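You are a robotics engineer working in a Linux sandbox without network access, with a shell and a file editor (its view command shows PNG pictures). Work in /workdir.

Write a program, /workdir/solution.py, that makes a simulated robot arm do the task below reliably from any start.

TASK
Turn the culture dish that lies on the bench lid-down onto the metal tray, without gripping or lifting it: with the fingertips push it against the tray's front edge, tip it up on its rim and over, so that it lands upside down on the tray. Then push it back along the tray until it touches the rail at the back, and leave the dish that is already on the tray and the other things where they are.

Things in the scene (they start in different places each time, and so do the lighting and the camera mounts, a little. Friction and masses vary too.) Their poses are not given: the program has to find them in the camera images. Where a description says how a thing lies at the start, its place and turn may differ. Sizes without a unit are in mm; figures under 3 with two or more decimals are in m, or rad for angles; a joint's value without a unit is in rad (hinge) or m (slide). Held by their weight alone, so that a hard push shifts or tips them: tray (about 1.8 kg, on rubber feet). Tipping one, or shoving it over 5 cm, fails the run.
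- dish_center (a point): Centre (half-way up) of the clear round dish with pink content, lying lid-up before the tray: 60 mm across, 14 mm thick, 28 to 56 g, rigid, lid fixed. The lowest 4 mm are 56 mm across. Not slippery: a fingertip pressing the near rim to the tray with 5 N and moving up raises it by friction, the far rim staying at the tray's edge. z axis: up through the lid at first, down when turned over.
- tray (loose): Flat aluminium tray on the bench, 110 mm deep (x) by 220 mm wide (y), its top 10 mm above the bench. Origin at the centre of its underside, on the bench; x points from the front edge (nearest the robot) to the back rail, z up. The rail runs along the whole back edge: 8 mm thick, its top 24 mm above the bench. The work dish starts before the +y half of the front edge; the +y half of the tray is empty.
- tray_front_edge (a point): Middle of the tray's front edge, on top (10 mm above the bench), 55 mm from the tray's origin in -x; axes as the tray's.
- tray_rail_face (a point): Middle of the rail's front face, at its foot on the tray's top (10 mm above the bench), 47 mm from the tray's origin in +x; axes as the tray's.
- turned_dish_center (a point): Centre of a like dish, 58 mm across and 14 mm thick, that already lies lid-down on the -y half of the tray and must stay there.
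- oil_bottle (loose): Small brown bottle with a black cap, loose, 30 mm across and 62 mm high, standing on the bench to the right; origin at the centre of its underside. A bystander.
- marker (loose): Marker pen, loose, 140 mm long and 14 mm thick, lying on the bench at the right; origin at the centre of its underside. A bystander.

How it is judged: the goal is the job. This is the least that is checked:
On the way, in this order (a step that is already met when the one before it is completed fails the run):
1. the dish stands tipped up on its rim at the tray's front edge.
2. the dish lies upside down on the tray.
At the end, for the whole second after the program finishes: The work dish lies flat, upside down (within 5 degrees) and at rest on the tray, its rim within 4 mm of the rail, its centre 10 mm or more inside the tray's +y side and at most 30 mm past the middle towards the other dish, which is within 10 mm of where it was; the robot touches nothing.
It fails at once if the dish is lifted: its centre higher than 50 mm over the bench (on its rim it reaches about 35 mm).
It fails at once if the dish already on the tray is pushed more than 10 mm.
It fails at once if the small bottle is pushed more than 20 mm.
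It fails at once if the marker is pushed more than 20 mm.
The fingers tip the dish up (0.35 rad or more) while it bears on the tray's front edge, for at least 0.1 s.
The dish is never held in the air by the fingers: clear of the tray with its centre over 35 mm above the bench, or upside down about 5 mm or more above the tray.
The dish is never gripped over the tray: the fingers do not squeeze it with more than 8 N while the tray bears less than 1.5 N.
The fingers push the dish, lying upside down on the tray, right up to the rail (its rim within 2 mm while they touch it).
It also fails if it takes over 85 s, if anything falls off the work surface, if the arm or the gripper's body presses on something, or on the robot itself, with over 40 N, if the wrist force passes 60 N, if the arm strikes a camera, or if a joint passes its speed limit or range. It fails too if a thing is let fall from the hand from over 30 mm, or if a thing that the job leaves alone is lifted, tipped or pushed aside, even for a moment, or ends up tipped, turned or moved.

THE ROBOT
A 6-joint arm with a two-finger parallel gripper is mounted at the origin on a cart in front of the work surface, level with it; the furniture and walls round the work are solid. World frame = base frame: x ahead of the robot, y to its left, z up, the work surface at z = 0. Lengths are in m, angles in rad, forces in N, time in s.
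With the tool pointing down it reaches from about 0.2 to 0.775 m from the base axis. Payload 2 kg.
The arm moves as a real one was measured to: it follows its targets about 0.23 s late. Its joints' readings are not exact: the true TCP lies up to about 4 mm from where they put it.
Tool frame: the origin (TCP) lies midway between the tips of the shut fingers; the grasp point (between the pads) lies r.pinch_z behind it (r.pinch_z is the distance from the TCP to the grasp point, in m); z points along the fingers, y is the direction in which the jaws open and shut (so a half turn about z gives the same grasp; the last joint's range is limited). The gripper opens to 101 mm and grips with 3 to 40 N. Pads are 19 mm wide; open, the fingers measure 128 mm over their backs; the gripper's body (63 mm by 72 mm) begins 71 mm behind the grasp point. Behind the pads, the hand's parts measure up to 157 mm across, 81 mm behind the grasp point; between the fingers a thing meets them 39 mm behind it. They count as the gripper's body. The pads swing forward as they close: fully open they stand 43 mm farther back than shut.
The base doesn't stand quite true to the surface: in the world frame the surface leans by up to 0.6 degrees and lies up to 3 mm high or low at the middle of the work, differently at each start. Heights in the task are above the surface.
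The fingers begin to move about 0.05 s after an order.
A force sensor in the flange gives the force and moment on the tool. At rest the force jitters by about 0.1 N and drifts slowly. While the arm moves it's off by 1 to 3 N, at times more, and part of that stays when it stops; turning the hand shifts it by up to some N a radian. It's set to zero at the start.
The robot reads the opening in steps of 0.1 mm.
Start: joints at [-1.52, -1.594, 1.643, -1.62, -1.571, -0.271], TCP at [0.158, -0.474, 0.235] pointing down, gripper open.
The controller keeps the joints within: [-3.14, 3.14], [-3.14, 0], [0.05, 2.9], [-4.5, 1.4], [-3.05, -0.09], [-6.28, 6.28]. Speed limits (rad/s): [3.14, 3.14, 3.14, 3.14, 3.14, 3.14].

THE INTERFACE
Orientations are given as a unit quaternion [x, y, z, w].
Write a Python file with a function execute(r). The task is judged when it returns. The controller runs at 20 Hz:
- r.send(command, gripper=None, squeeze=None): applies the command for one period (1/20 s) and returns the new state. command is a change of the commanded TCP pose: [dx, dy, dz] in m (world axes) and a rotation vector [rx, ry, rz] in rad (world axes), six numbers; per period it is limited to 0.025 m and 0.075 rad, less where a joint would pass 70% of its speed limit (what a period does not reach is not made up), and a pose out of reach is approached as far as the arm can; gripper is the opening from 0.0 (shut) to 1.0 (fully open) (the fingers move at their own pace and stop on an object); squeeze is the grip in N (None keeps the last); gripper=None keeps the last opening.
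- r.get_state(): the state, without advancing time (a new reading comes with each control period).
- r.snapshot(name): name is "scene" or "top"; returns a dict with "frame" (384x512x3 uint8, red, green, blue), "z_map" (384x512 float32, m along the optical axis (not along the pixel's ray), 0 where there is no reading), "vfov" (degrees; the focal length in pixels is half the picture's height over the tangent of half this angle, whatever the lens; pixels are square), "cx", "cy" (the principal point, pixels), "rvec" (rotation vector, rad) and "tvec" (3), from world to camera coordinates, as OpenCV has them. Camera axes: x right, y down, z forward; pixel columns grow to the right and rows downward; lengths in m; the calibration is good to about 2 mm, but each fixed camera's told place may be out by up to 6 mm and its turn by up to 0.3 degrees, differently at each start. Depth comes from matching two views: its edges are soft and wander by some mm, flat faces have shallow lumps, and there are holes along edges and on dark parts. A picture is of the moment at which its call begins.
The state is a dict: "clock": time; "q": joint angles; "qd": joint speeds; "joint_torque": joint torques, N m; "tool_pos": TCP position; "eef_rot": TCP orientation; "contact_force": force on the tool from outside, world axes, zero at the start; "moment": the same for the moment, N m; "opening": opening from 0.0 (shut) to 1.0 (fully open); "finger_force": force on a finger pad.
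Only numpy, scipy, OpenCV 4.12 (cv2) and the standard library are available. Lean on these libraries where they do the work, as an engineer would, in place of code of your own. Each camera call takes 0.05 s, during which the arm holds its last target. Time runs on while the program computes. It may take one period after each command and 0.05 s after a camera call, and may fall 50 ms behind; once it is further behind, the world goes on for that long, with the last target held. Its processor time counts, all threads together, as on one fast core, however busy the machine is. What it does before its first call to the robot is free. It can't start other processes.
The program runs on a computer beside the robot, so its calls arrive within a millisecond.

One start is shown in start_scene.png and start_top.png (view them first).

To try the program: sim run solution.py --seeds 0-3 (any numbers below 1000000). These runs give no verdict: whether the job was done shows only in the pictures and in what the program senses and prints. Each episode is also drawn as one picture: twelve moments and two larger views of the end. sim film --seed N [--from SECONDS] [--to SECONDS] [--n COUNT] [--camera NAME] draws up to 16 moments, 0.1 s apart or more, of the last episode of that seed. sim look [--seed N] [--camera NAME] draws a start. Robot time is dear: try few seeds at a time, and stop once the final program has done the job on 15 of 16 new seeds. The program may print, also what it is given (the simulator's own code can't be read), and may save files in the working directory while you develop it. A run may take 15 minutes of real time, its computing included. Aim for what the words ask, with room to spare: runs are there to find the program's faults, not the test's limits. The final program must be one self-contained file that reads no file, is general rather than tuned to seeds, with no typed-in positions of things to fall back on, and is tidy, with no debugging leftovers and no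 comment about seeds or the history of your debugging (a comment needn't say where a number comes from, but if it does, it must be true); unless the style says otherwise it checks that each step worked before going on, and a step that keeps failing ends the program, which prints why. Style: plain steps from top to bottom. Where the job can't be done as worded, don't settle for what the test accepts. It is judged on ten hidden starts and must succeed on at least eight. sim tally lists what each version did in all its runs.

View /workdir/start_scene.png

View /workdir/start_top.png

```bash
cd /workdir; ls -la; sim --help; sim run --help; sim film --help; sim look --help; nproc; python3 -c "import matplotlib; print('mpl')"; python3 -c "import mujoco"
```

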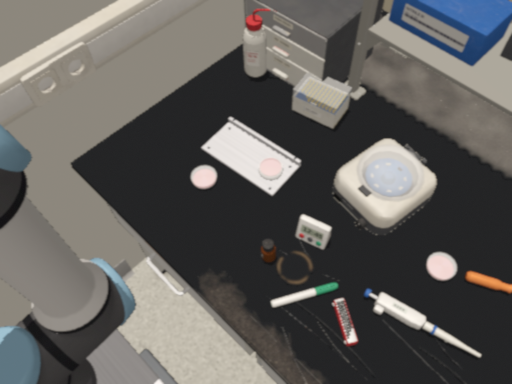

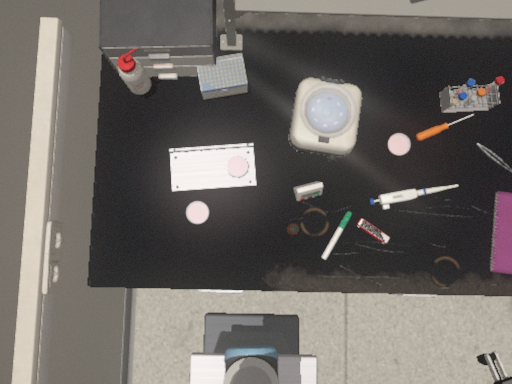

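```text
total 524
drwxr-xr-x  3 agent agent   4096 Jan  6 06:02 .
drwxr-xr-x 23 root  root    4096 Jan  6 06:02 ..
drwxr-xr-x  2 agent agent   4096 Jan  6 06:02 pics
-rw-r--r--  1 agent agent 220331 Jan  1  1970 start_scene.png
-rw-r--r--  1 agent agent 299148 Jan  1  1970 start_top.png
usage: sim [-h] {run,look,film,tally} ...

positional arguments:
  {run,look,film,tally}

options:
  -h, --help            show this help message and exit
usage: sim run [-h] [--seeds SEEDS] [--film] program

positional arguments:
  program

options:
  -h, --help     show this help message and exit
  --seeds SEEDS
  --film
usage: sim film [-h] [--seed SEED] [--from START] [--to STOP] [--n N]
                [--camera CAMERA]

options:
  -h, --help       show this help message and exit
  --seed SEED
  --from START
  --to STOP
  --n N
  --camera CAMERA
usage: sim look [-h] [--seed SEED] [--camera CAMERA]

options:
  -h, --help       show this help message and exit
  --seed SEED
  --camera CAMERA
4
Traceback (most recent call last):
  File "<string>", line 1, in <module>
    import matplotlib; print('mpl')
    ^^^^^^^^^^^^^^^^^
ModuleNotFoundError: No module named 'matplotlib'
```

```bash
cd /workdir; mkdir -p dev; cat > dev/grab.py <<'E'
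import pickle, time, numpy as np
def execute(r):
    d={n:r.snapshot(n) for n in ('top','scene')}
    d['more']=[r.snapshot('top') for _ in range(3)]
    d['state']=r.get_state(); print(d['state'], r.pinch_z, [a for a in dir(r) if not a.startswith('_')])
    for n in ('top','scene'): print({k:v for k,v in d[n].items() if k not in('frame','z_map')})
    import glob
    pickle.dump(d,open('/workdir/dev/snap%d.pkl'%len(glob.glob('/workdir/dev/snap*.pkl')),'wb'))
E
time sim run dev/grab.py --seeds 0-3; ls dev pics; sim look --camera x
```

```text
seed 0: ran (1.55 s)
  peaks (forces smoothed over 0.04 s; joint_speed as a share of its limit): {'wrist_N': 0.02, 'joint_speed': 0.0}
  printed:
    {'clock': 0.25, 'q': array([-1.520304, -1.5939  ,  1.6434  , -1.6203  , -1.5708  , -0.271296]), 'qd': array([-5.65254369e-04, -1.46815149e-03,  2.46009882e-05, -1.13188456e-04,
            5.65206502e-04,  2.15018844e-03]), 'joint_torque': array([-1.39162110e-01, -2.09555354e+01, -2.25306204e+01, -2.41459551e+00,
            6.88684416e-02,  1.90466734e-02]), 'tool_pos': array([ 0.15813996, -0.47432594,  0.23499387]), 'eef_rot': array([ 8.11253228e-01, -5.84694963e-01, -2.86169855e-07,  2.58153533e-06]), 'contact_force': array([-0.13707023, -0.23077503,  0.04603484]), 'moment': array([ 7.26583215e-04,  6.70507580e-04, -3.61748763e-06]), 'finger_force': 0.0, 'opening': 1.0003174603174603} 0.015 ['Unreachable', 'get_state', 'pinch_z', 'send', 'snapshot']
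    {'vfov': 40.85423121113465, 'cx': 257.87119167284095, 'cy': 184.9340614294632, 'rvec': array([ 2.15742321, -2.15220603,  0.13137971]), 'tvec': array([0.02870328, 0.58860047, 1.28868318])}
    {'vfov': 43.792695214540274, 'cx': 263.04983745329923, 'cy': 190.52122749095483, 'rvec': array([ 2.37013728, -1.03663237,  0.27711246]), 'tvec': array([-0.38015079,  0.37165725,  0.88861213])}
seed 1: ran (1.55 s)
  peaks (forces smoothed over 0.04 s; joint_speed as a share of its limit): {'wrist_N': 0.03, 'joint_speed': 0.0}
  printed:
    {'clock': 0.25, 'q': array([-1.520304, -1.5939  ,  1.6434  , -1.6203  , -1.5708  , -0.271296]), 'qd': array([-9.87282087e-04,  1.22677144e-03,  7.36793971e-05,  8.60837007e-04,
           -7.64206180e-04, -1.42162995e-03]), 'joint_torque': array([  0.21637938, -21.28010315, -22.5342553 ,  -2.41408815,
            -0.03415497,   0.0252483 ]), 'tool_pos': array([ 0.15813996, -0.47432594,  0.23499387]), 'eef_rot': array([ 8.11253228e-01, -5.84694963e-01, -2.86169855e-07,  2.58153533e-06]), 'contact_force': array([-0.0550028 ,  0.01499843, -0.37850615]), 'moment': array([-0.003402  ,  0.00301691, -0.01367158]), 'finger_force': 0.0, 'opening': 1.0003174603174603} 0.015 ['Unreachable', 'get_state', 'pinch_z', 'send', 'snapshot']
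    {'vfov': 40.85423121113465, 'cx': 257.87119167284095, 'cy': 184.9340614294632, 'rvec': array([ 2.15611808, -2.19732847,  0.10800153]), 'tvec': array([0.02357224, 0.55578033, 1.30035507])}
    {'vfov': 43.792695214540274, 'cx': 263.04983745329923, 'cy': 190.52122749095483, 'rvec': array([ 2.37619852, -1.02064681,  0.2960087 ]), 'tvec': array([-0.39304218,  0.40085992,  0.86957788])}
seed 2: ran (1.55 s)
  peaks (forces smoothed over 0.04 s; joint_speed as a share of its limit): {'wrist_N': 0.02, 'joint_speed': 0.0}
  printed:
    {'clock': 0.25, 'q': array([-1.520304, -1.5939  ,  1.6434  , -1.6203  , -1.5708  , -0.271296]), 'qd': array([ 6.13307735e-04,  8.00406926e-04, -2.14611672e-04, -4.60502856e-05,
           -1.82325659e-04,  4.04642334e-04]), 'joint_torque': array([ -0.16156556, -20.96789896, -22.50859926,  -2.36020109,
            -0.04052221,  -0.0904535 ]), 'tool_pos': array([ 0.15813996, -0.47432594,  0.23499387]), 'eef_rot': array([ 8.11253228e-01, -5.84694963e-01, -2.86169855e-07,  2.58153533e-06]), 'contact_force': array([-0.04744246, -0.18903938,  0.03001449]), 'moment': array([0.00055648, 0.00166916, 0.00479481]), 'finger_force': 0.0, 'opening': 1.0003174603174603} 0.015 ['Unreachable', 'get_state', 'pinch_z', 'send', 'snapshot']
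    {'vfov': 40.85423121113465, 'cx': 257.87119167284095, 'cy': 184.9340614294632, 'rvec': array([ 2.11953892, -2.18426534,  0.12081126]), 'tvec': array([0.03498567, 0.57163997, 1.31224073])}
    {'vfov': 43.792695214540274, 'cx': 263.04983745329923, 'cy': 190.52122749095483, 'rvec': array([ 2.38121298, -1.01016667,  0.29968721]), 'tvec': array([-0.39426494,  0.36334508,  0.88970855])}
seed 3: ran (1.55 s)
  peaks (forces smoothed over 0.04 s; joint_speed as a share of its limit): {'wrist_N': 0.02, 'joint_speed': 0.0}
  printed:
    {'clock': 0.25, 'q': array([-1.520304, -1.5939  ,  1.6434  , -1.6203  , -1.5708  , -0.271308]), 'qd': array([ 0.001206  , -0.00085619, -0.00065035, -0.00087959, -0.00125998,
            0.00010351]), 'joint_torque': array([-2.48935833e-01, -2.11886605e+01, -2.24638589e+01, -2.31713970e+00,
           -1.13506234e-02, -4.06591303e-02]), 'tool_pos': array([ 0.15813996, -0.47432594,  0.23499387]), 'eef_rot': array([ 8.11256736e-01, -5.84690096e-01, -2.86185344e-07,  2.58153362e-06]), 'contact_force': array([ 0.01052712, -0.03446183, -0.20932386]), 'moment': array([ 0.00804324,  0.00771591, -0.00086082]), 'finger_force': 0.0, 'opening': 1.0003174603174603} 0.015 ['Unreachable', 'get_state', 'pinch_z', 'send', 'snapshot']
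    {'vfov': 40.85423121113465, 'cx': 257.87119167284095, 'cy': 184.9340614294632, 'rvec': array([ 2.14353603, -2.17117273,  0.12123739]), 'tvec': array([0.02450848, 0.56829136, 1.30676368])}
    {'vfov': 43.792695214540274, 'cx': 263.04983745329923, 'cy': 190.52122749095483, 'rvec': array([ 2.40113228, -0.94136776,  0.31635807]), 'tvec': array([-0.39870113,  0.36218191,  0.88218536])}
4 run
dev:
grab.py
snap0.pkl
snap1.pkl
snap2.pkl
snap3.pkl

pics:

real	0m21.855s
user	0m0.044s
sys	0m0.017s
refused: cameras: scene, top
```

```bash
cd /workdir; ls -R pics .| head -30; cat > dev/view.py <<'E'
import pickle,cv2,numpy as np,glob
def ortho(s,z,x0=.35,x1=.75,y0=-.15,y1=.35,res=.001):
    f=192/np.tan(np.radians(s['vfov'])/2);R=cv2.Rodrigues(s['rvec'])[0]
    X,Y=np.meshgrid(np.arange(x1,x0,-res),np.arange(y1,y0,-res),indexing='ij')
    P=np.stack([X,Y,np.full_like(X,z)],-1)@R.T+s['tvec']
    u=(f*P[...,0]/P[...,2]+s['cx']).astype('f4');v=(f*P[...,1]/P[...,2]+s['cy']).astype('f4')
    vv,uu=np.mgrid[:384,:512];d=s['z_map']
    W=(np.stack([(uu-s['cx'])/f*d,(vv-s['cy'])/f*d,d],-1)-s['tvec'])@R
    h=np.where(d>0,W[...,2],np.nan).astype('f4')
    H=cv2.remap(h,u,v,cv2.INTER_NEAREST)
    c=cv2.applyColorMap(np.clip((np.nan_to_num(H)+.01)/.05*255,0,255).astype('u1'),cv2.COLORMAP_JET);c[np.isnan(H)]=0
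    return cv2.remap(s['frame'][...,::-1].copy(),u,v,cv2.INTER_CUBIC),c
if __name__=='__main__':
  rows=[]
  for i in range(4):
    d=pickle.load(open(f'dev/snap{i}.pkl','rb'))
    rows.append(np.hstack(ortho(d['top'],.01)+ortho(d['scene'],.01)))
  cv2.imwrite('dev/o.png',np.vstack(rows))
E
python3 dev/view.py
```

View /workdir/dev/o.png

```text
.:
dev
pics
start_scene.png
start_top.png

./dev:
grab.py
snap0.pkl
snap1.pkl
snap2.pkl
snap3.pkl

./pics:

pics:
```

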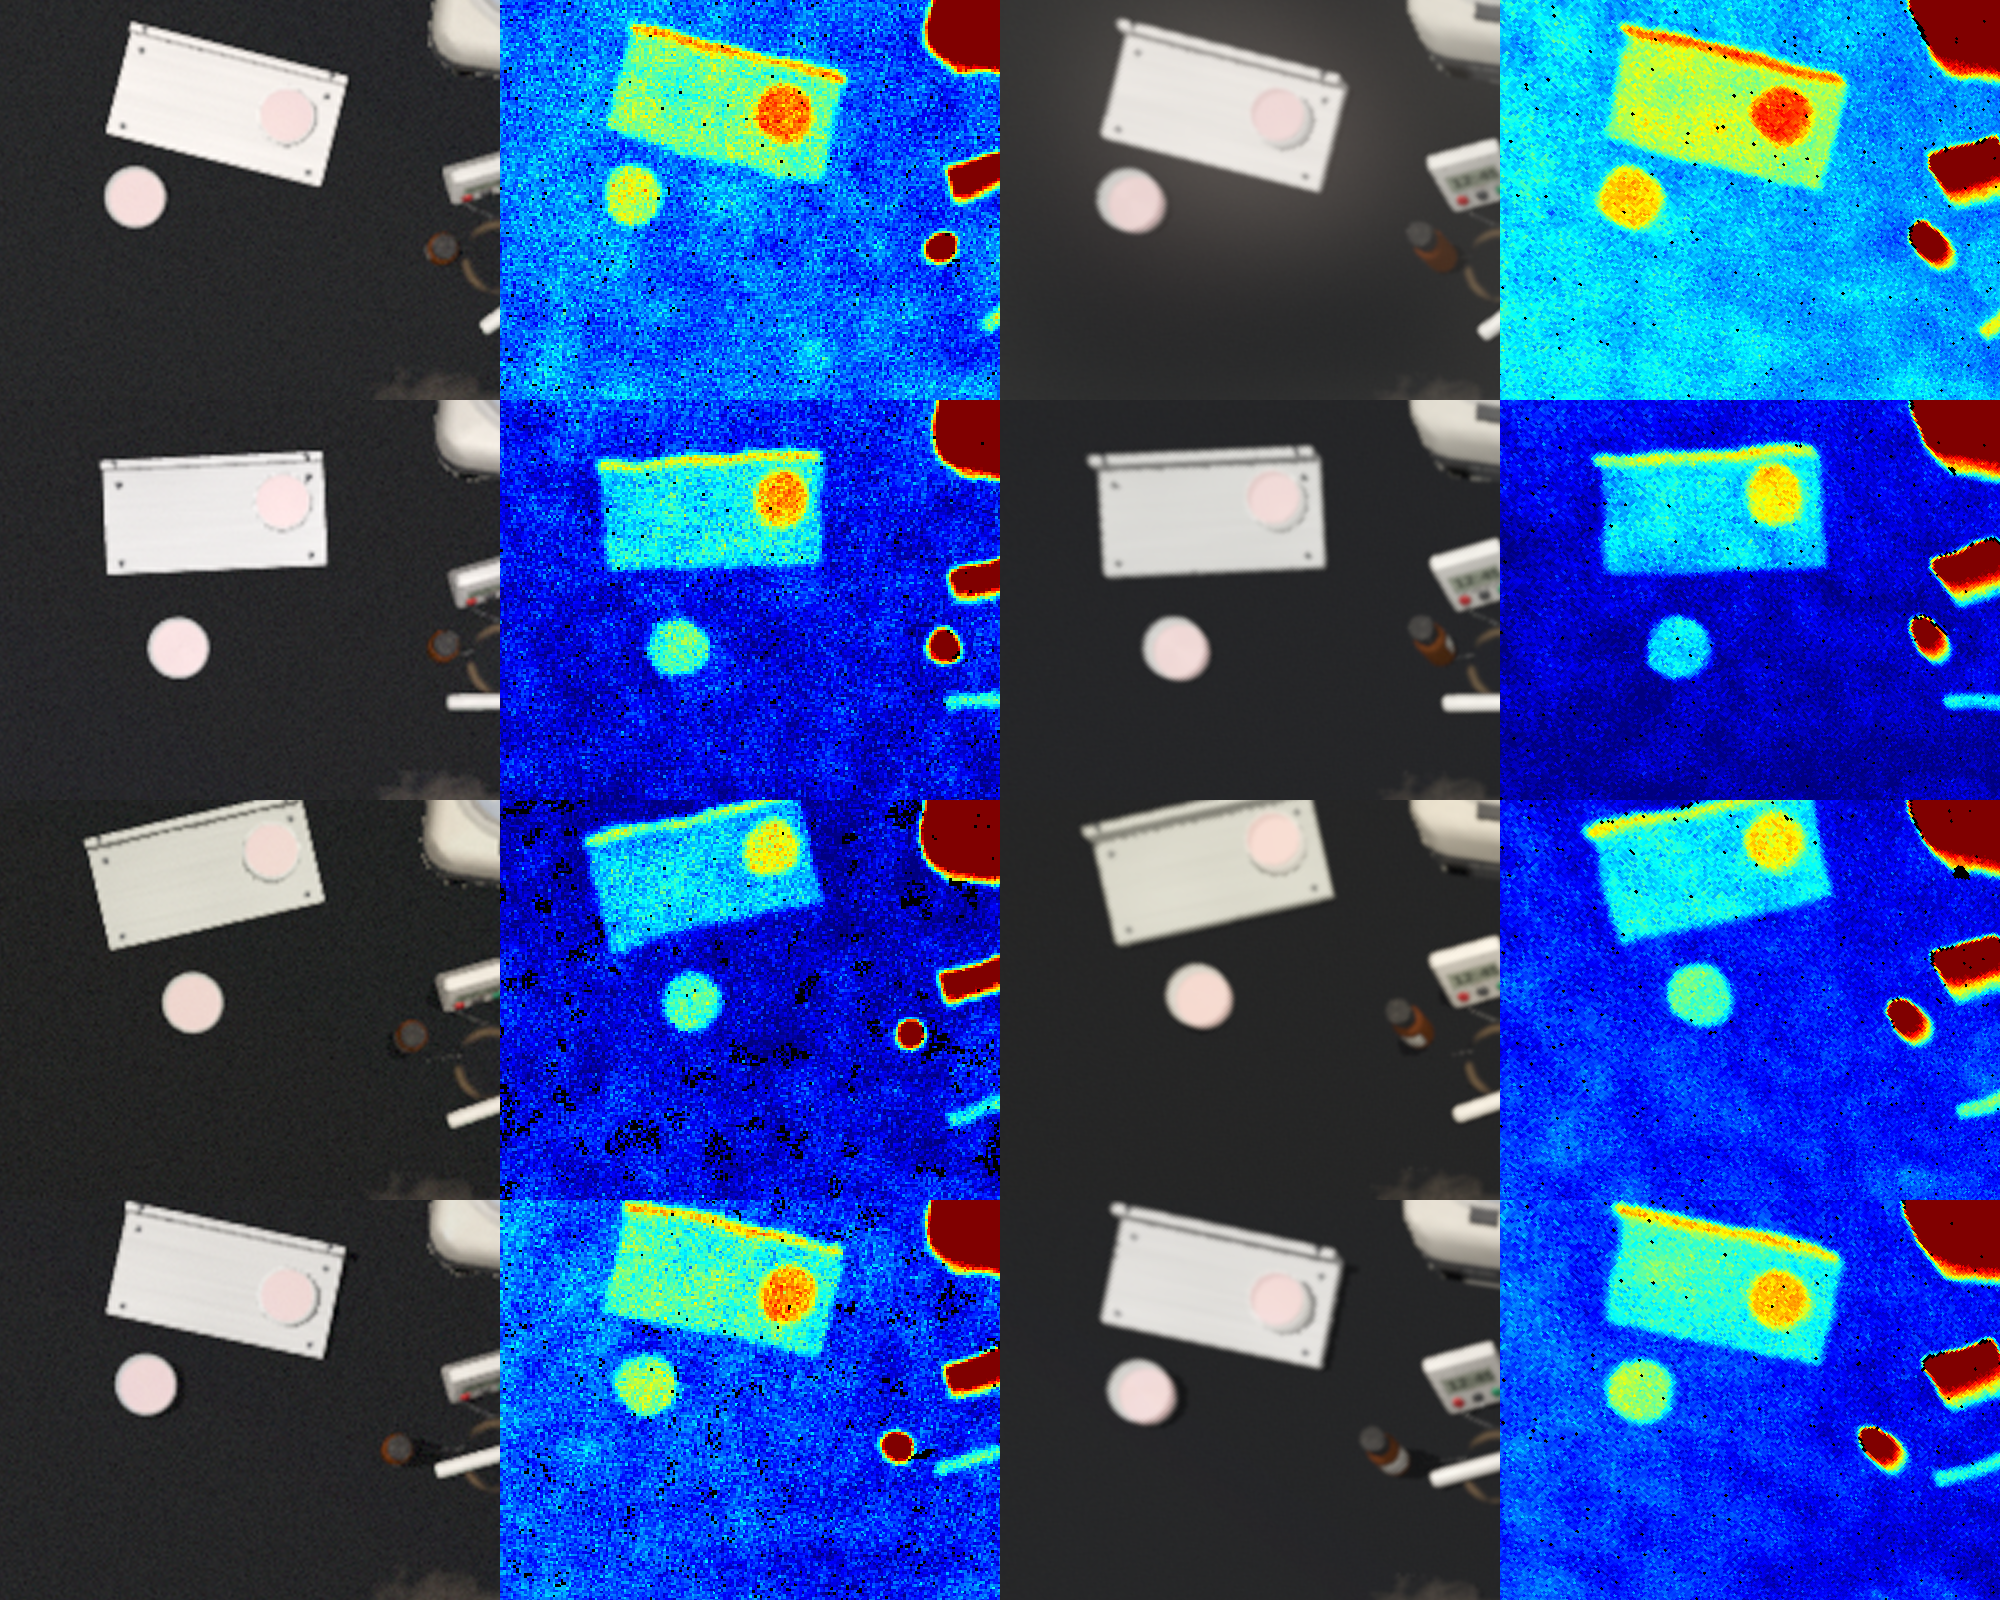

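```bash
cd /workdir; cat > dev/perc.py <<'E'
import cv2
import numpy as np
from scipy.optimize import least_squares
from scipy.spatial.transform import Rotation

TRAY_DEPTH, TRAY_WIDTH, TRAY_TOP = 0.110, 0.220, 0.010
RAIL_FACE = 0.102
DISH_RADIUS, DISH_THICK = 0.030, 0.014
MAP_X, MAP_Y, MAP_STEP = (0.30, 0.85), (-0.35, 0.45), 0.001

class Failure(Exception):
    pass

class View:
    def __init__(self, shot):
        self.frame = shot["frame"]
        depth = shot["z_map"]
        self.focal = depth.shape[0] / 2 / np.tan(np.radians(shot["vfov"]) / 2)
        self.centre = np.array([shot["cx"], shot["cy"]])
        self.rot = cv2.Rodrigues(np.asarray(shot["rvec"], float))[0]
        self.shift = np.asarray(shot["tvec"], float)
        rows, cols = np.indices(depth.shape)
        rays = np.dstack([(cols - shot["cx"]) / self.focal, (rows - shot["cy"]) / self.focal, np.ones(depth.shape)])
        self.points = (rays * depth[..., None] - self.shift) @ self.rot
        self.valid = depth > 0
        p = self.points[::4,::4][self.valid[::4,::4]]
        p = p[(p[:,0]>MAP_X[0])&(p[:,0]<MAP_X[1])&(p[:,1]>MAP_Y[0])&(p[:,1]<MAP_Y[1])]
        A = np.c_[p[:,:2], np.ones(len(p))]
        plane=np.zeros(3)
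        for band in (.025,.010,.005,.004):
            k=abs(A@plane-p[:,2])<band
            plane=np.linalg.lstsq(A[k],p[k,2],rcond=None)[0]
        self.plane=plane
        self.height=np.where(self.valid,self.points[...,2]-self.points[...,:2]@plane[:2]-plane[2],np.nan).astype('f4')
    def ortho(self, h):
        X,Y=np.meshgrid(np.arange(*MAP_X,MAP_STEP),np.arange(*MAP_Y,MAP_STEP),indexing='ij')
        P=np.dstack([X,Y,self.plane[0]*X+self.plane[1]*Y+self.plane[2]+h])@self.rot.T+self.shift
        uv=(self.focal*P[...,:2]/P[...,2:]+self.centre).astype('f4')
        return cv2.remap(self.frame,uv,None,cv2.INTER_LINEAR),cv2.remap(self.height,uv,None,cv2.INTER_NEAREST)

def xy(c): return np.asarray(c,float).reshape(-1,2)[:,::-1]*MAP_STEP+[MAP_X[0],MAP_Y[0]]

def find(view):
    col,h=view.ortho(TRAY_TOP)
    g=col[...,0]
    t,m=cv2.threshold(g,0,1,cv2.THRESH_OTSU)
    tray=None;dishes=[]
    for c in cv2.findContours(m,cv2.RETR_EXTERNAL,cv2.CHAIN_APPROX_NONE)[0]:
        if len(c)<100: continue
        p=xy(c); (cx,cy),(a,b),ang=cv2.minAreaRect((p*1000).astype('f4'))
        if abs(max(a,b)-220)<15 and abs(min(a,b)-110)<12:
            yaw=np.radians(ang if a<b else ang+90); yaw=(yaw+np.pi/2)%np.pi-np.pi/2
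            def res(q):
                l=(p-q[:2])@np.array([[np.cos(q[2]),-np.sin(q[2])],[np.sin(q[2]),np.cos(q[2])]])
                return np.max(abs(l)-q[3:],axis=1)
            q=least_squares(res,[cx/1e3,cy/1e3,yaw,.055,.11],loss='soft_l1',f_scale=.0005).x
            tray=q
        elif abs(a-60)<10 and abs(b-60)<10:
            q=least_squares(lambda q:np.linalg.norm(p-q[:2],axis=1)-q[2],[cx/1e3,cy/1e3,.03]).x
            dishes.append(q)
    return tray,dishes,t
E
cat > dev/t.py <<'E'
import sys,pickle,time;sys.path.insert(0,'dev')
from perc import *
np.set_printoptions(precision=4,suppress=True)
for i in range(4):
    d=pickle.load(open(f'dev/snap{i}.pkl','rb'))
    for s in [d['top'],d['more'][0],d['scene']]:
        t0=time.time();v=View(s);q,ds,t=find(v)
        R=np.array([[np.cos(q[2]),-np.sin(q[2])],[np.sin(q[2]),np.cos(q[2])]])
        print(i,v.plane,q,[np.r_[(x[:2]-q[:2])@R,x[2]] for x in ds],t,round(time.time()-t0,2))
    print(-v.rot.T@v.shift, -View(d['top']).rot.T@d['top']['tvec'])
E
python3 dev/t.py
```

```text
0 [-0.0019  0.0049  0.0025] [ 0.6454  0.1234 -0.2456  0.0571  0.1109] [array([-0.1118,  0.0664,  0.0304])] 119.0 0.36
0 [-0.0009  0.005   0.0018] [ 0.6454  0.1234 -0.2455  0.0571  0.1109] [array([-0.1117,  0.0664,  0.0304])] 119.0 0.33
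Traceback (most recent call last):
  File "/workdir/dev/t.py", line 8, in <module>
    R=np.array([[np.cos(q[2]),-np.sin(q[2])],[np.sin(q[2]),np.cos(q[2])]])
                        ~^^^
TypeError: 'NoneType' object is not subscriptable
```

```bash
cd /workdir; cat dev/perc.py > dev/e1.py; cat >> dev/e1.py <<'E'
import pickle
class Arm:
    def __init__(s,r):
        s.r=r; s.st=r.get_state(); s.pos=np.array(s.st['tool_pos']); s.rot=Rotation.from_quat(s.st['eef_rot']); s.log=[]; s.tag=''
    def step(s,pos=None,rot=None,**k):
        pos=s.pos if pos is None else np.array(pos); rot=s.rot if rot is None else rot
        s.st=s.r.send(np.r_[pos-s.pos,(rot*s.rot.inv()).as_rotvec()],**k); s.pos=pos; s.rot=rot
        s.log.append((s.tag,s.pos.copy(),s.st))
    def wait(s,t,**k):
        for _ in range(round(t*20)): s.step(**k)
    def move(s,pos,rot=None,speed=.15,**k):
        p0,r0=s.pos,s.rot; rv=((rot or r0)*r0.inv()).as_rotvec()
        n=int(max(np.linalg.norm(pos-p0)/speed,np.linalg.norm(rv)/.6,.3)*30)
        for i in range(1,n+1):
            a=(1-np.cos(np.pi*i/n))/2; s.step(p0+a*(pos-p0),Rotation.from_rotvec(a*rv)*r0,**k)
    def force(s,t=.3):
        f=[]
        for _ in range(round(t*20)): s.step(); f.append(s.st['contact_force'])
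        return np.mean(f,0)
    def touch(s,d,dist,speed,thr):
        f0=s.force(); p0=s.pos
        while (s.pos-p0)@d<dist:
            s.step(s.pos+d*speed/20)
            if -(s.st['contact_force']-f0)@d>thr: return np.array(s.st['tool_pos'])
def execute(r):
    v=View(r.snapshot('top')); q,ds,_=find(v); a=Arm(r); shots={}
    U=np.array([np.cos(q[2]),np.sin(q[2]),0]);V=np.array([-U[1],U[0],0]);Z=np.array([0,0,1.])
    O=np.r_[q[:2],0]-U*q[3]
    D=min((np.r_[d[:2],0] for d in ds),key=lambda d:np.linalg.norm(d-O-.055*V))
    down=Rotation.from_matrix(np.c_[U,-V,-Z])
    try:
        a.tag='go'; a.move(D-.07*U+.2*Z,down,speed=.35,gripper=0.,squeeze=40); a.wait(.6)
        shots['a']=[r.snapshot(n) for n in('scene','top')]
        a.move(D-.07*U+.012*Z); a.wait(.6)
        a.tag='bench'; p=a.touch(-Z,.025,.005,3); a.wait(1); zb=p[2]; print('bench',p)
        a.tag='up'; a.move(np.r_[a.pos[:2],zb+.003]); a.wait(.5)
        shots['b']=[r.snapshot(n) for n in('scene','top')]
        a.tag='push'; gap=(O-D)@U-.03
        a.move(a.pos+U*(.07-.04+gap-.012),speed=.03); a.wait(.5)
        a.tag='press'; p=a.touch(U,.03,.003,3); a.wait(1.5); print('press',(p-O)@U)
        shots['c']=[r.snapshot(n) for n in('scene','top')]
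        a.tag='lift'
        for i in range(60): a.step(a.pos+Z*.00025)
        a.wait(1)
        shots['d']=[r.snapshot(n) for n in('scene','top')]
    finally:
        pickle.dump((a.log,shots,O,U,V),open('/workdir/dev/log.pkl','wb'))
E
cat > dev/pl.py <<'E'
import pickle,sys,numpy as np
np.set_printoptions(precision=2,suppress=True,linewidth=200,floatmode='fixed')
log,shots,O,U,V=pickle.load(open(sys.argv[1],'rb'));M=np.c_[U,V,[0,0,1]]
for t,c,s in log[::int(sys.argv[2])]:
    if t in sys.argv[3:]: print(t,'%.2f'%s['clock'],(c-O)@M*1e3,(s['tool_pos']-O)@M*1e3,'F',s['contact_force']@M,'M',s['moment']@M*100,'%.3f %.1f'%(s['opening'],s['finger_force']))
E
sim run dev/e1.py --seeds 1; python3 dev/pl.py dev/log.pkl 3 bench up push press lift; ls pics
```

```text
seed 1: ran (28.87 s, 0.23 s of it while the program computed)
  peaks (forces smoothed over 0.04 s; joint_speed as a share of its limit): {'wrist_N': 35.04, 'joint_speed': 0.27}
  printed:
    bench [0.47997157 0.14255983 0.00099239]
    press -0.0639132655856387
seed 1 drawn, picture: /workdir/pics/film_5_1.png
1 run
bench 7.17 [-139.79   41.46   12.00] [-139.78   41.46   12.03] F [2.30 4.47 0.35] M [ 2.01 -1.32  9.50] -0.000 0.0
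bench 7.33 [-139.79   41.46   12.00] [-139.78   41.46   12.01] F [2.34 4.30 0.34] M [ 2.92 -3.30  6.79] -0.000 0.0
bench 7.47 [-139.79   41.46   11.50] [-139.78   41.46   11.99] F [2.22 4.45 0.69] M [ 2.32 -3.37  8.31] -0.000 0.0
bench 7.62 [-139.79   41.46   10.75] [-139.78   41.46   11.67] F [2.22 4.63 0.26] M [ 3.53 -1.49  8.30] -0.000 0.0
bench 7.78 [-139.79   41.46   10.00] [-139.79   41.46   11.05] F [2.30 4.30 0.66] M [ 3.20 -2.52  7.50] -0.000 0.0
bench 7.92 [-139.79   41.46    9.25] [-139.78   41.46   10.35] F [1.91 4.12 0.55] M [ 1.61 -1.81  7.59] -0.000 0.0
bench 8.07 [-139.79   41.46    8.50] [-139.79   41.46    9.60] F [2.00 4.41 0.69] M [ 2.43 -3.61  8.59] -0.000 0.0
bench 8.22 [-139.79   41.46    7.75] [-139.79   41.46    8.86] F [1.85 4.27 0.70] M [ 2.78 -0.75  8.83] -0.000 0.0
bench 8.38 [-139.79   41.46    7.00] [-139.79   41.46    8.11] F [1.80 4.31 0.85] M [ 2.28 -1.53  7.60] -0.000 0.0
bench 8.53 [-139.79   41.46    6.25] [-139.79   41.46    7.36] F [1.85 4.44 0.26] M [ 2.15 -3.46  7.31] -0.000 0.0
bench 8.68 [-139.79   41.46    5.50] [-139.79   41.46    6.61] F [1.77 4.37 0.34] M [ 2.27 -2.84  7.93] -0.000 0.0
bench 8.82 [-139.79   41.46    4.75] [-139.79   41.46    5.86] F [1.80 4.19 0.52] M [ 2.53 -1.84  7.69] -0.000 0.0
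bench 8.97 [-139.79   41.46    4.00] [-139.79   41.46    5.11] F [1.44 4.48 0.20] M [ 1.95 -1.27  7.96] -0.000 0.0
bench 9.12 [-139.79   41.46    3.25] [-139.78   41.46    4.37] F [1.60 4.60 0.44] M [ 2.70 -1.14  7.91] -0.000 0.0
bench 9.28 [-139.79   41.46    2.50] [-139.79   41.46    3.61] F [1.89 4.56 0.33] M [ 1.97 -1.01  8.00] -0.000 0.0
bench 9.43 [-139.79   41.46    1.75] [-139.79   41.46    2.86] F [1.75 4.70 0.22] M [ 3.42 -2.88  7.75] -0.000 0.0
bench 9.57 [-139.79   41.46    1.00] [-139.79   41.46    2.11] F [2.09 4.60 0.78] M [ 2.98 -2.54  6.95] -0.000 0.0
bench 9.72 [-139.79   41.46    0.25] [-139.79   41.46    1.36] F [2.26 4.07 0.41] M [ 1.86 -2.51  8.13] -0.000 0.0
bench 9.88 [-139.79   41.46   -0.25] [-139.74   41.43    0.95] F [-5.53  5.51 17.07] M [ 33.10 253.82   7.34] 0.000 8.2
bench 10.03 [-139.79   41.46   -0.25] [-139.71   41.42    0.87] F [-11.18   5.92  27.50] M [ 54.89 437.74   8.33] 0.001 13.5
bench 10.18 [-139.79   41.46   -0.25] [-139.70   41.41    0.85] F [-12.82   6.17  30.92] M [ 60.44 494.34   7.32] 0.001 15.1
bench 10.32 [-139.79   41.46   -0.25] [-139.69   41.41    0.85] F [-13.25   6.15  31.80] M [ 61.86 510.23   7.31] 0.001 15.5
bench 10.47 [-139.79   41.46   -0.25] [-139.69   41.42    0.84] F [-13.45   6.15  31.78] M [ 63.22 514.78   7.84] 0.001 15.7
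bench 10.62 [-139.79   41.46   -0.25] [-139.70   41.42    0.84] F [-13.45   6.12  32.03] M [ 62.84 516.38   7.69] 0.001 15.7
bench 10.78 [-139.79   41.46   -0.25] [-139.69   41.42    0.84] F [-13.37   5.98  31.82] M [ 63.31 516.30   7.01] 0.001 15.7
up 10.93 [-139.79   41.46    0.25] [-139.69   41.42    0.84] F [-13.23   5.96  31.55] M [ 62.54 508.62   6.32] 0.001 15.4
up 11.07 [-139.79   41.46    2.24] [-139.76   41.44    0.95] F [-6.30  5.14 16.03] M [ 32.48 276.42   7.61] 0.001 7.7
up 11.22 [-139.79   41.46    3.86] [-139.78   41.47    1.62] F [1.74 4.34 0.25] M [ 1.51 -1.74  8.41] -0.000 0.0
up 11.38 [-139.79   41.46    3.99] [-139.78   41.46    3.01] F [2.50 4.27 0.30] M [ 3.40 -2.11  7.69] -0.000 0.0
up 11.53 [-139.79   41.46    3.99] [-139.77   41.46    3.70] F [ 1.95  4.15 -0.17] M [2.87 0.22 6.49] -0.000 0.0
up 11.68 [-139.79   41.46    3.99] [-139.79   41.46    3.91] F [ 2.20  3.89 -0.01] M [ 3.15 -1.27  7.91] -0.000 0.0
push 11.93 [-139.74   41.46    3.99] [-139.78   41.46    3.99] F [ 2.02  4.12 -0.02] M [ 2.51 -0.87  6.67] -0.000 0.0
push 12.07 [-139.09   41.46    3.99] [-139.73   41.46    3.99] F [ 2.02  4.16 -0.32] M [ 2.55 -1.39  7.45] -0.000 0.0
push 12.22 [-137.66   41.46    3.99] [-139.26   41.46    4.00] F [1.93 4.18 0.33] M [ 3.06 -0.69  8.84] -0.000 0.0
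push 12.38 [-135.51   41.46    3.99] [-138.17   41.46    3.99] F [ 1.67  3.91 -0.19] M [ 1.68 -0.62  7.87] -0.000 0.0
push 12.53 [-132.68   41.46    3.99] [-136.36   41.46    4.00] F [1.49 4.32 0.59] M [ 1.72 -2.77  8.05] -0.000 0.0
push 12.68 [-129.26   41.46    3.99] [-133.86   41.46    4.00] F [1.85 4.76 1.00] M [ 0.76 -1.33  8.53] -0.000 0.0
push 12.82 [-125.34   41.46    3.99] [-130.74   41.46    4.00] F [1.50 4.62 0.27] M [ 3.31 -1.72  6.29] -0.000 0.0
push 12.97 [-121.03   41.46    3.99] [-127.08   41.46    4.01] F [2.09 4.14 0.36] M [ 3.48 -1.44  6.52] -0.000 0.0
push 13.12 [-116.43   41.46    3.99] [-122.99   41.46    4.01] F [2.11 4.92 0.57] M [ 2.38 -0.82  7.75] -0.000 0.0
push 13.28 [-111.69   41.46    3.99] [-118.56   41.46    4.00] F [2.12 4.71 0.03] M [ 2.92 -1.42  8.68] -0.000 0.0
push 13.43 [-106.93   41.46    3.99] [-113.92   41.45    4.00] F [ 1.86  3.98 -0.37] M [ 2.36 -0.56  7.17] -0.000 0.0
push 13.57 [-102.27   41.46    3.99] [-109.20   41.45    4.01] F [1.45 4.16 0.14] M [ 2.71 -1.17  7.78] -0.000 0.0
push 13.72 [-97.85  41.46   3.99] [-104.54   41.45    4.00] F [ 1.73  4.42 -0.47] M [3.76 0.47 7.08] -0.000 0.1
push 13.88 [-93.78  41.46   3.99] [-100.05   41.45    3.99] F [ 2.00  4.06 -0.02] M [3.04 1.93 8.26] -0.000 0.1
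push 14.03 [-90.18  41.46   3.99] [-95.84  41.45   3.99] F [ 1.61  3.93 -0.41] M [2.91 3.42 8.49] -0.000 0.0
push 14.18 [-87.15  41.46   3.99] [-92.05  41.45   3.98] F [2.09 4.41 0.73] M [2.56 1.36 8.22] -0.000 0.0
push 14.32 [-84.76  41.46   3.99] [-88.78  41.46   3.98] F [1.33 4.65 0.19] M [2.83 1.01 7.62] -0.000 0.0
push 14.47 [-83.09  41.46   3.99] [-86.11  41.46   3.98] F [ 1.31  5.01 -0.51] M [2.16 1.58 7.47] -0.000 0.0
push 14.62 [-82.18  41.46   3.99] [-84.11  41.46   3.98] F [ 1.83  4.65 -0.22] M [2.39 0.72 7.59] -0.000 0.0
push 14.78 [-82.00  41.46   3.99] [-82.83  41.46   3.98] F [ 1.94  4.35 -0.40] M [3.45 1.86 7.58] -0.000 0.1
push 14.93 [-82.00  41.46   3.99] [-82.27  41.46   3.97] F [ 1.50  4.23 -0.00] M [3.63 2.11 8.34] -0.000 0.1
push 15.07 [-82.00  41.46   3.99] [-82.10  41.46   3.97] F [ 1.75  4.62 -0.11] M [3.10 1.49 7.16] -0.000 0.1
push 15.22 [-82.00  41.46   3.99] [-82.05  41.46   3.97] F [1.56 4.44 0.01] M [3.13 1.63 7.97] -0.000 0.1
press 15.38 [-82.00  41.46   3.99] [-82.03  41.47   3.97] F [ 1.44  4.23 -0.13] M [1.71 0.74 7.00] -0.000 0.1
press 15.53 [-82.00  41.46   3.99] [-82.02  41.47   3.98] F [ 1.50  4.43 -0.18] M [2.54 2.66 7.48] -0.000 0.1
press 15.68 [-81.55  41.46   3.99] [-81.98  41.47   3.98] F [1.39 4.34 0.03] M [2.89 2.67 6.92] -0.000 0.1
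press 15.82 [-81.10  41.46   3.99] [-81.71  41.46   3.97] F [ 1.52  4.71 -0.38] M [2.68 1.48 7.51] -0.000 0.1
press 15.97 [-80.65  41.46   3.99] [-81.32  41.47   3.97] F [ 1.42  4.38 -0.15] M [4.43 2.24 7.94] -0.000 0.0
press 16.12 [-80.20  41.46   3.99] [-80.89  41.47   3.98] F [ 1.07  4.38 -0.20] M [2.11 1.23 7.74] -0.000 0.0
press 16.27 [-79.75  41.46   3.99] [-80.44  41.46   3.98] F [ 1.39  4.45 -0.04] M [1.59 2.86 6.83] -0.000 0.0
press 16.43 [-79.30  41.46   3.99] [-79.99  41.47   3.98] F [ 1.42  4.02 -0.20] M [2.25 2.43 7.33] -0.000 0.1
press 16.57 [-78.85  41.46   3.99] [-79.54  41.46   3.98] F [ 1.60  4.37 -0.11] M [2.09 0.42 7.07] -0.000 0.1
press 16.73 [-78.40  41.46   3.99] [-79.09  41.46   3.97] F [1.14 4.63 0.07] M [2.40 3.48 7.98] -0.000 0.0
press 16.88 [-77.95  41.46   3.99] [-78.64  41.47   3.97] F [ 1.15  4.33 -0.11] M [3.18 1.71 7.11] -0.000 0.0
press 17.02 [-77.50  41.46   3.99] [-78.19  41.46   3.98] F [ 1.06  4.40 -0.02] M [3.29 1.64 8.38] -0.000 0.1
press 17.18 [-77.05  41.46   3.99] [-77.74  41.46   3.97] F [ 1.48  4.57 -0.25] M [2.04 1.56 7.57] -0.000 0.1
press 17.32 [-76.60  41.46   3.99] [-77.29  41.47   3.97] F [ 1.22  4.43 -0.32] M [3.11 3.25 8.05] -0.000 0.0
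press 17.48 [-76.15  41.46   3.99] [-76.84  41.46   3.97] F [1.50 4.56 0.05] M [2.38 1.77 7.34] -0.000 0.0
press 17.62 [-75.70  41.46   3.99] [-76.40  41.47   3.97] F [1.29 4.60 0.03] M [2.49 1.51 8.38] -0.000 0.1
press 17.77 [-75.25  41.46   3.99] [-75.94  41.46   3.98] F [ 1.44  4.56 -0.05] M [3.25 1.66 7.22] -0.000 0.1
press 17.93 [-74.80  41.46   3.99] [-75.49  41.47   3.98] F [ 1.54  4.56 -0.01] M [4.09 1.44 8.05] -0.000 0.0
press 18.07 [-74.35  41.46   3.99] [-75.04  41.46   3.97] F [1.75 4.79 0.34] M [3.19 2.05 8.62] -0.000 0.0
press 18.23 [-73.90  41.46   3.99] [-74.59  41.46   3.98] F [1.38 4.31 0.20] M [2.30 2.76 7.31] -0.000 0.0
press 18.38 [-73.45  41.46   3.99] [-74.14  41.47   3.98] F [1.58 4.10 0.40] M [1.36 1.40 7.63] -0.000 0.1
press 18.52 [-73.00  41.46   3.99] [-73.69  41.46   3.97] F [1.33 4.48 0.38] M [2.32 1.10 7.52] -0.000 0.0
press 18.68 [-72.55  41.46   3.99] [-73.24  41.46   3.98] F [ 1.48  4.04 -0.28] M [2.12 1.40 8.25] -0.000 0.0
press 18.82 [-72.10  41.46   3.99] [-72.79  41.46   3.97] F [1.71 4.06 0.09] M [3.57 1.61 7.50] -0.000 0.0
press 18.98 [-71.65  41.46   3.99] [-72.34  41.47   3.97] F [1.50 4.09 0.01] M [2.33 3.24 6.67] -0.000 0.1
press 19.12 [-71.20  41.46   3.99] [-71.89  41.46   3.98] F [ 1.00  3.76 -0.41] M [2.85 1.02 6.21] -0.000 0.0
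press 19.27 [-70.75  41.46   3.99] [-71.44  41.46   3.98] F [ 1.73  3.85 -0.21] M [3.23 2.39 6.85] -0.000 0.0
press 19.43 [-70.30  41.46   3.99] [-70.99  41.46   3.97] F [ 1.86  3.96 -0.02] M [2.79 2.00 7.08] -0.000 0.0
press 19.57 [-69.85  41.46   3.99] [-70.54  41.46   3.98] F [ 1.84  4.07 -0.16] M [3.07 3.16 6.81] -0.000 0.0
press 19.73 [-69.40  41.46   3.99] [-70.09  41.46   3.98] F [ 1.30  4.25 -0.24] M [2.12 2.76 7.76] -0.000 0.0
press 19.88 [-68.95  41.46   3.99] [-69.64  41.46   3.98] F [ 1.73  4.05 -0.19] M [2.44 1.09 6.54] -0.000 0.0
press 20.02 [-68.50  41.46   3.99] [-69.20  41.46   3.97] F [ 1.42  4.24 -0.46] M [2.78 1.79 7.81] -0.000 0.0
press 20.18 [-68.05  41.46   3.99] [-68.74  41.46   3.98] F [1.25 4.42 0.04] M [3.55 1.68 6.69] -0.000 0.0
press 20.32 [-67.60  41.46   3.99] [-68.29  41.46   3.97] F [ 1.44  4.21 -0.19] M [3.23 3.51 7.49] -0.000 0.0
press 20.48 [-67.15  41.46   3.99] [-67.84  41.46   3.97] F [ 1.56  4.32 -0.55] M [2.14 2.96 7.38] -0.000 0.0
press 20.62 [-66.70  41.46   3.99] [-67.39  41.46   3.97] F [ 1.37  3.73 -0.51] M [3.64 2.13 7.72] -0.000 0.1
press 20.77 [-66.25  41.46   3.99] [-66.94  41.46   3.98] F [1.40 4.07 0.03] M [3.29 1.82 7.96] -0.000 0.0
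press 20.93 [-65.80  41.46   3.99] [-66.49  41.46   3.97] F [ 1.46  3.81 -0.04] M [2.59 1.82 7.09] -0.000 0.0
press 21.07 [-65.35  41.46   3.99] [-66.04  41.46   3.98] F [ 1.25  3.94 -0.00] M [2.60 1.10 5.58] -0.000 0.0
press 21.23 [-64.90  41.46   3.99] [-65.59  41.46   3.97] F [ 1.44  3.88 -0.56] M [2.30 0.93 6.22] -0.000 0.1
press 21.38 [-64.45  41.46   3.99] [-65.14  41.46   3.98] F [ 1.38  3.82 -0.21] M [2.86 2.38 6.89] -0.000 0.0
press 21.52 [-64.00  41.46   3.99] [-64.69  41.46   3.97] F [1.53 4.26 0.01] M [2.24 0.96 6.85] -0.000 0.0
press 21.68 [-63.55  41.46   3.99] [-64.24  41.46   3.97] F [ 1.52  4.23 -0.07] M [3.44 3.19 7.85] -0.000 0.1
press 21.82 [-63.10  41.46   3.99] [-63.98  41.46   3.91] F [-0.79  4.32  1.73] M [-0.20 80.35  7.10] 0.000 1.3
press 21.98 [-62.95  41.46   3.99] [-63.80  41.46   3.87] F [-4.18  4.18  3.58] M [ -1.64 180.68   3.14] 0.000 2.9
press 22.12 [-62.95  41.46   3.99] [-63.71  41.45   3.86] F [-5.89  4.19  4.86] M [ -4.16 235.60   1.59] 0.000 3.7
press 22.27 [-62.95  41.46   3.99] [-63.69  41.45   3.85] F [-6.04  3.88  5.55] M [ -6.05 250.84   0.50] 0.000 4.0
press 22.43 [-62.95  41.46   3.99] [-63.69  41.45   3.84] F [-6.40  4.17  5.11] M [ -5.98 256.65   0.54] 0.000 4.1
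press 22.57 [-62.95  41.46   3.99] [-63.68  41.45   3.85] F [-6.59  4.49  5.52] M [ -5.08 257.99   1.05] 0.000 4.1
press 22.73 [-62.95  41.46   3.99] [-63.67  41.45   3.85] F [-6.23  4.11  5.40] M [ -5.03 258.83   1.02] 0.000 4.1
press 22.88 [-62.95  41.46   3.99] [-63.68  41.45   3.85] F [-6.39  4.23  5.68] M [ -5.49 258.83   1.60] 0.000 4.1
press 23.02 [-62.95  41.46   3.99] [-63.67  41.45   3.85] F [-6.70  4.05  5.66] M [ -4.94 259.95   2.27] 0.000 4.1
press 23.18 [-62.95  41.46   3.99] [-63.68  41.45   3.85] F [-6.47  4.17  5.47] M [ -6.25 258.11   1.06] 0.000 4.1
press 23.32 [-62.95  41.46   3.99] [-63.68  41.45   3.85] F [-6.72  4.14  5.35] M [ -5.34 259.38   2.25] 0.000 4.1
lift 23.57 [-62.95  41.46   4.49] [-63.68  41.45   3.86] F [-6.16  4.01  5.30] M [ -4.80 253.26   2.07] 0.000 4.0
lift 23.73 [-62.95  41.46   5.24] [-63.73  41.49   4.01] F [-4.37  4.17  0.18] M [ -0.77 187.74   2.61] 0.000 2.9
lift 23.88 [-62.95  41.46   5.99] [-63.76  41.52   4.51] F [-3.67  4.34  0.40] M [  0.21 181.16   3.11] 0.000 2.8
lift 24.02 [-62.95  41.46   6.74] [-63.72  41.52   5.24] F [-3.21  4.56 -0.14] M [  2.11 171.80   3.24] -0.000 2.7
lift 24.18 [-62.95  41.46   7.49] [-63.69  41.53   5.99] F [-3.28  4.32  0.57] M [  5.43 162.76   4.16] -0.000 2.5
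lift 24.32 [-62.95  41.46   8.24] [-63.65  41.53   6.75] F [-2.72  4.49  0.11] M [  6.30 152.91   5.10] -0.000 2.4
lift 24.48 [-62.95  41.46   8.99] [-63.61  41.53   7.52] F [-2.64  4.27 -0.44] M [  7.05 145.77   5.55] -0.000 2.2
lift 24.62 [-62.95  41.46   9.74] [-63.58  41.53   8.28] F [-2.49  4.92 -0.68] M [  7.38 138.55   4.91] -0.000 2.1
lift 24.77 [-62.95  41.46  10.49] [-63.55  41.53   9.05] F [-1.52  4.46 -0.29] M [  7.32 133.46   4.99] -0.000 2.0
lift 24.93 [-62.95  41.46  11.24] [-63.52  41.53   9.82] F [-1.89  4.61 -0.43] M [  6.65 124.87   6.07] -0.000 1.9
lift 25.07 [-62.95  41.46  11.99] [-63.48  41.53  10.59] F [-1.24  4.35  0.00] M [  6.42 115.51   7.76] -0.000 1.8
lift 25.23 [-62.95  41.46  12.74] [-63.45  41.52  11.36] F [-1.43  4.44 -0.09] M [  7.43 108.02   5.41] -0.000 1.6
lift 25.38 [-62.95  41.46  13.49] [-63.40  41.51  12.14] F [-1.18  4.74 -0.45] M [ 6.85 98.38  5.69] -0.000 1.5
lift 25.52 [-62.95  41.46  14.24] [-63.36  41.51  12.91] F [-0.57  4.48 -0.42] M [ 5.89 88.73  6.32] -0.000 1.4
lift 25.68 [-62.95  41.46  14.99] [-63.31  41.51  13.68] F [-0.22  4.29 -0.54] M [ 6.16 78.25  7.51] -0.000 1.2
lift 25.82 [-62.95  41.46  15.74] [-63.26  41.50  14.46] F [ 0.18  4.33 -0.08] M [ 6.19 66.81  7.74] -0.000 1.0
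lift 25.98 [-62.95  41.46  16.49] [-63.22  41.50  15.24] F [ 0.56  4.74 -0.73] M [ 5.78 55.98  7.11] -0.000 0.9
lift 26.12 [-62.95  41.46  17.24] [-63.17  41.49  16.01] F [ 0.91  4.54 -0.58] M [ 4.66 44.76  6.64] -0.000 0.7
lift 26.27 [-62.95  41.46  17.99] [-63.12  41.48  16.78] F [ 1.41  4.22 -0.39] M [ 4.61 32.69  6.98] -0.000 0.5
lift 26.43 [-62.95  41.46  18.74] [-63.08  41.48  17.56] F [ 1.09  4.23 -0.57] M [ 5.05 27.35  7.42] -0.000 0.4
lift 26.57 [-62.95  41.46  18.99] [-63.05  41.48  18.31] F [ 1.43  4.14 -0.70] M [ 3.55 16.33  7.33] -0.000 0.2
lift 26.73 [-62.95  41.46  18.99] [-63.00  41.47  18.76] F [ 1.62  4.21 -0.55] M [ 3.34 11.52  6.55] -0.000 0.1
lift 26.88 [-62.95  41.46  18.99] [-63.02  41.47  18.89] F [ 1.42  4.26 -0.15] M [ 4.05 11.89  7.29] -0.000 0.2
lift 27.02 [-62.95  41.46  18.99] [-63.02  41.47  18.93] F [ 1.82  4.13 -0.66] M [ 3.22 10.79  6.78] -0.000 0.2
lift 27.18 [-62.95  41.46  18.99] [-63.02  41.47  18.95] F [ 1.77  4.09 -0.40] M [2.59 9.76 7.52] -0.000 0.2
lift 27.32 [-62.95  41.46  18.99] [-63.02  41.46  18.95] F [ 1.80  4.31 -0.74] M [ 2.44 11.32  6.36] -0.000 0.2
lift 27.48 [-62.95  41.46  18.99] [-63.02  41.47  18.95] F [ 1.83  4.39 -0.21] M [3.06 9.41 7.37] -0.000 0.2
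film_5_1.png
```

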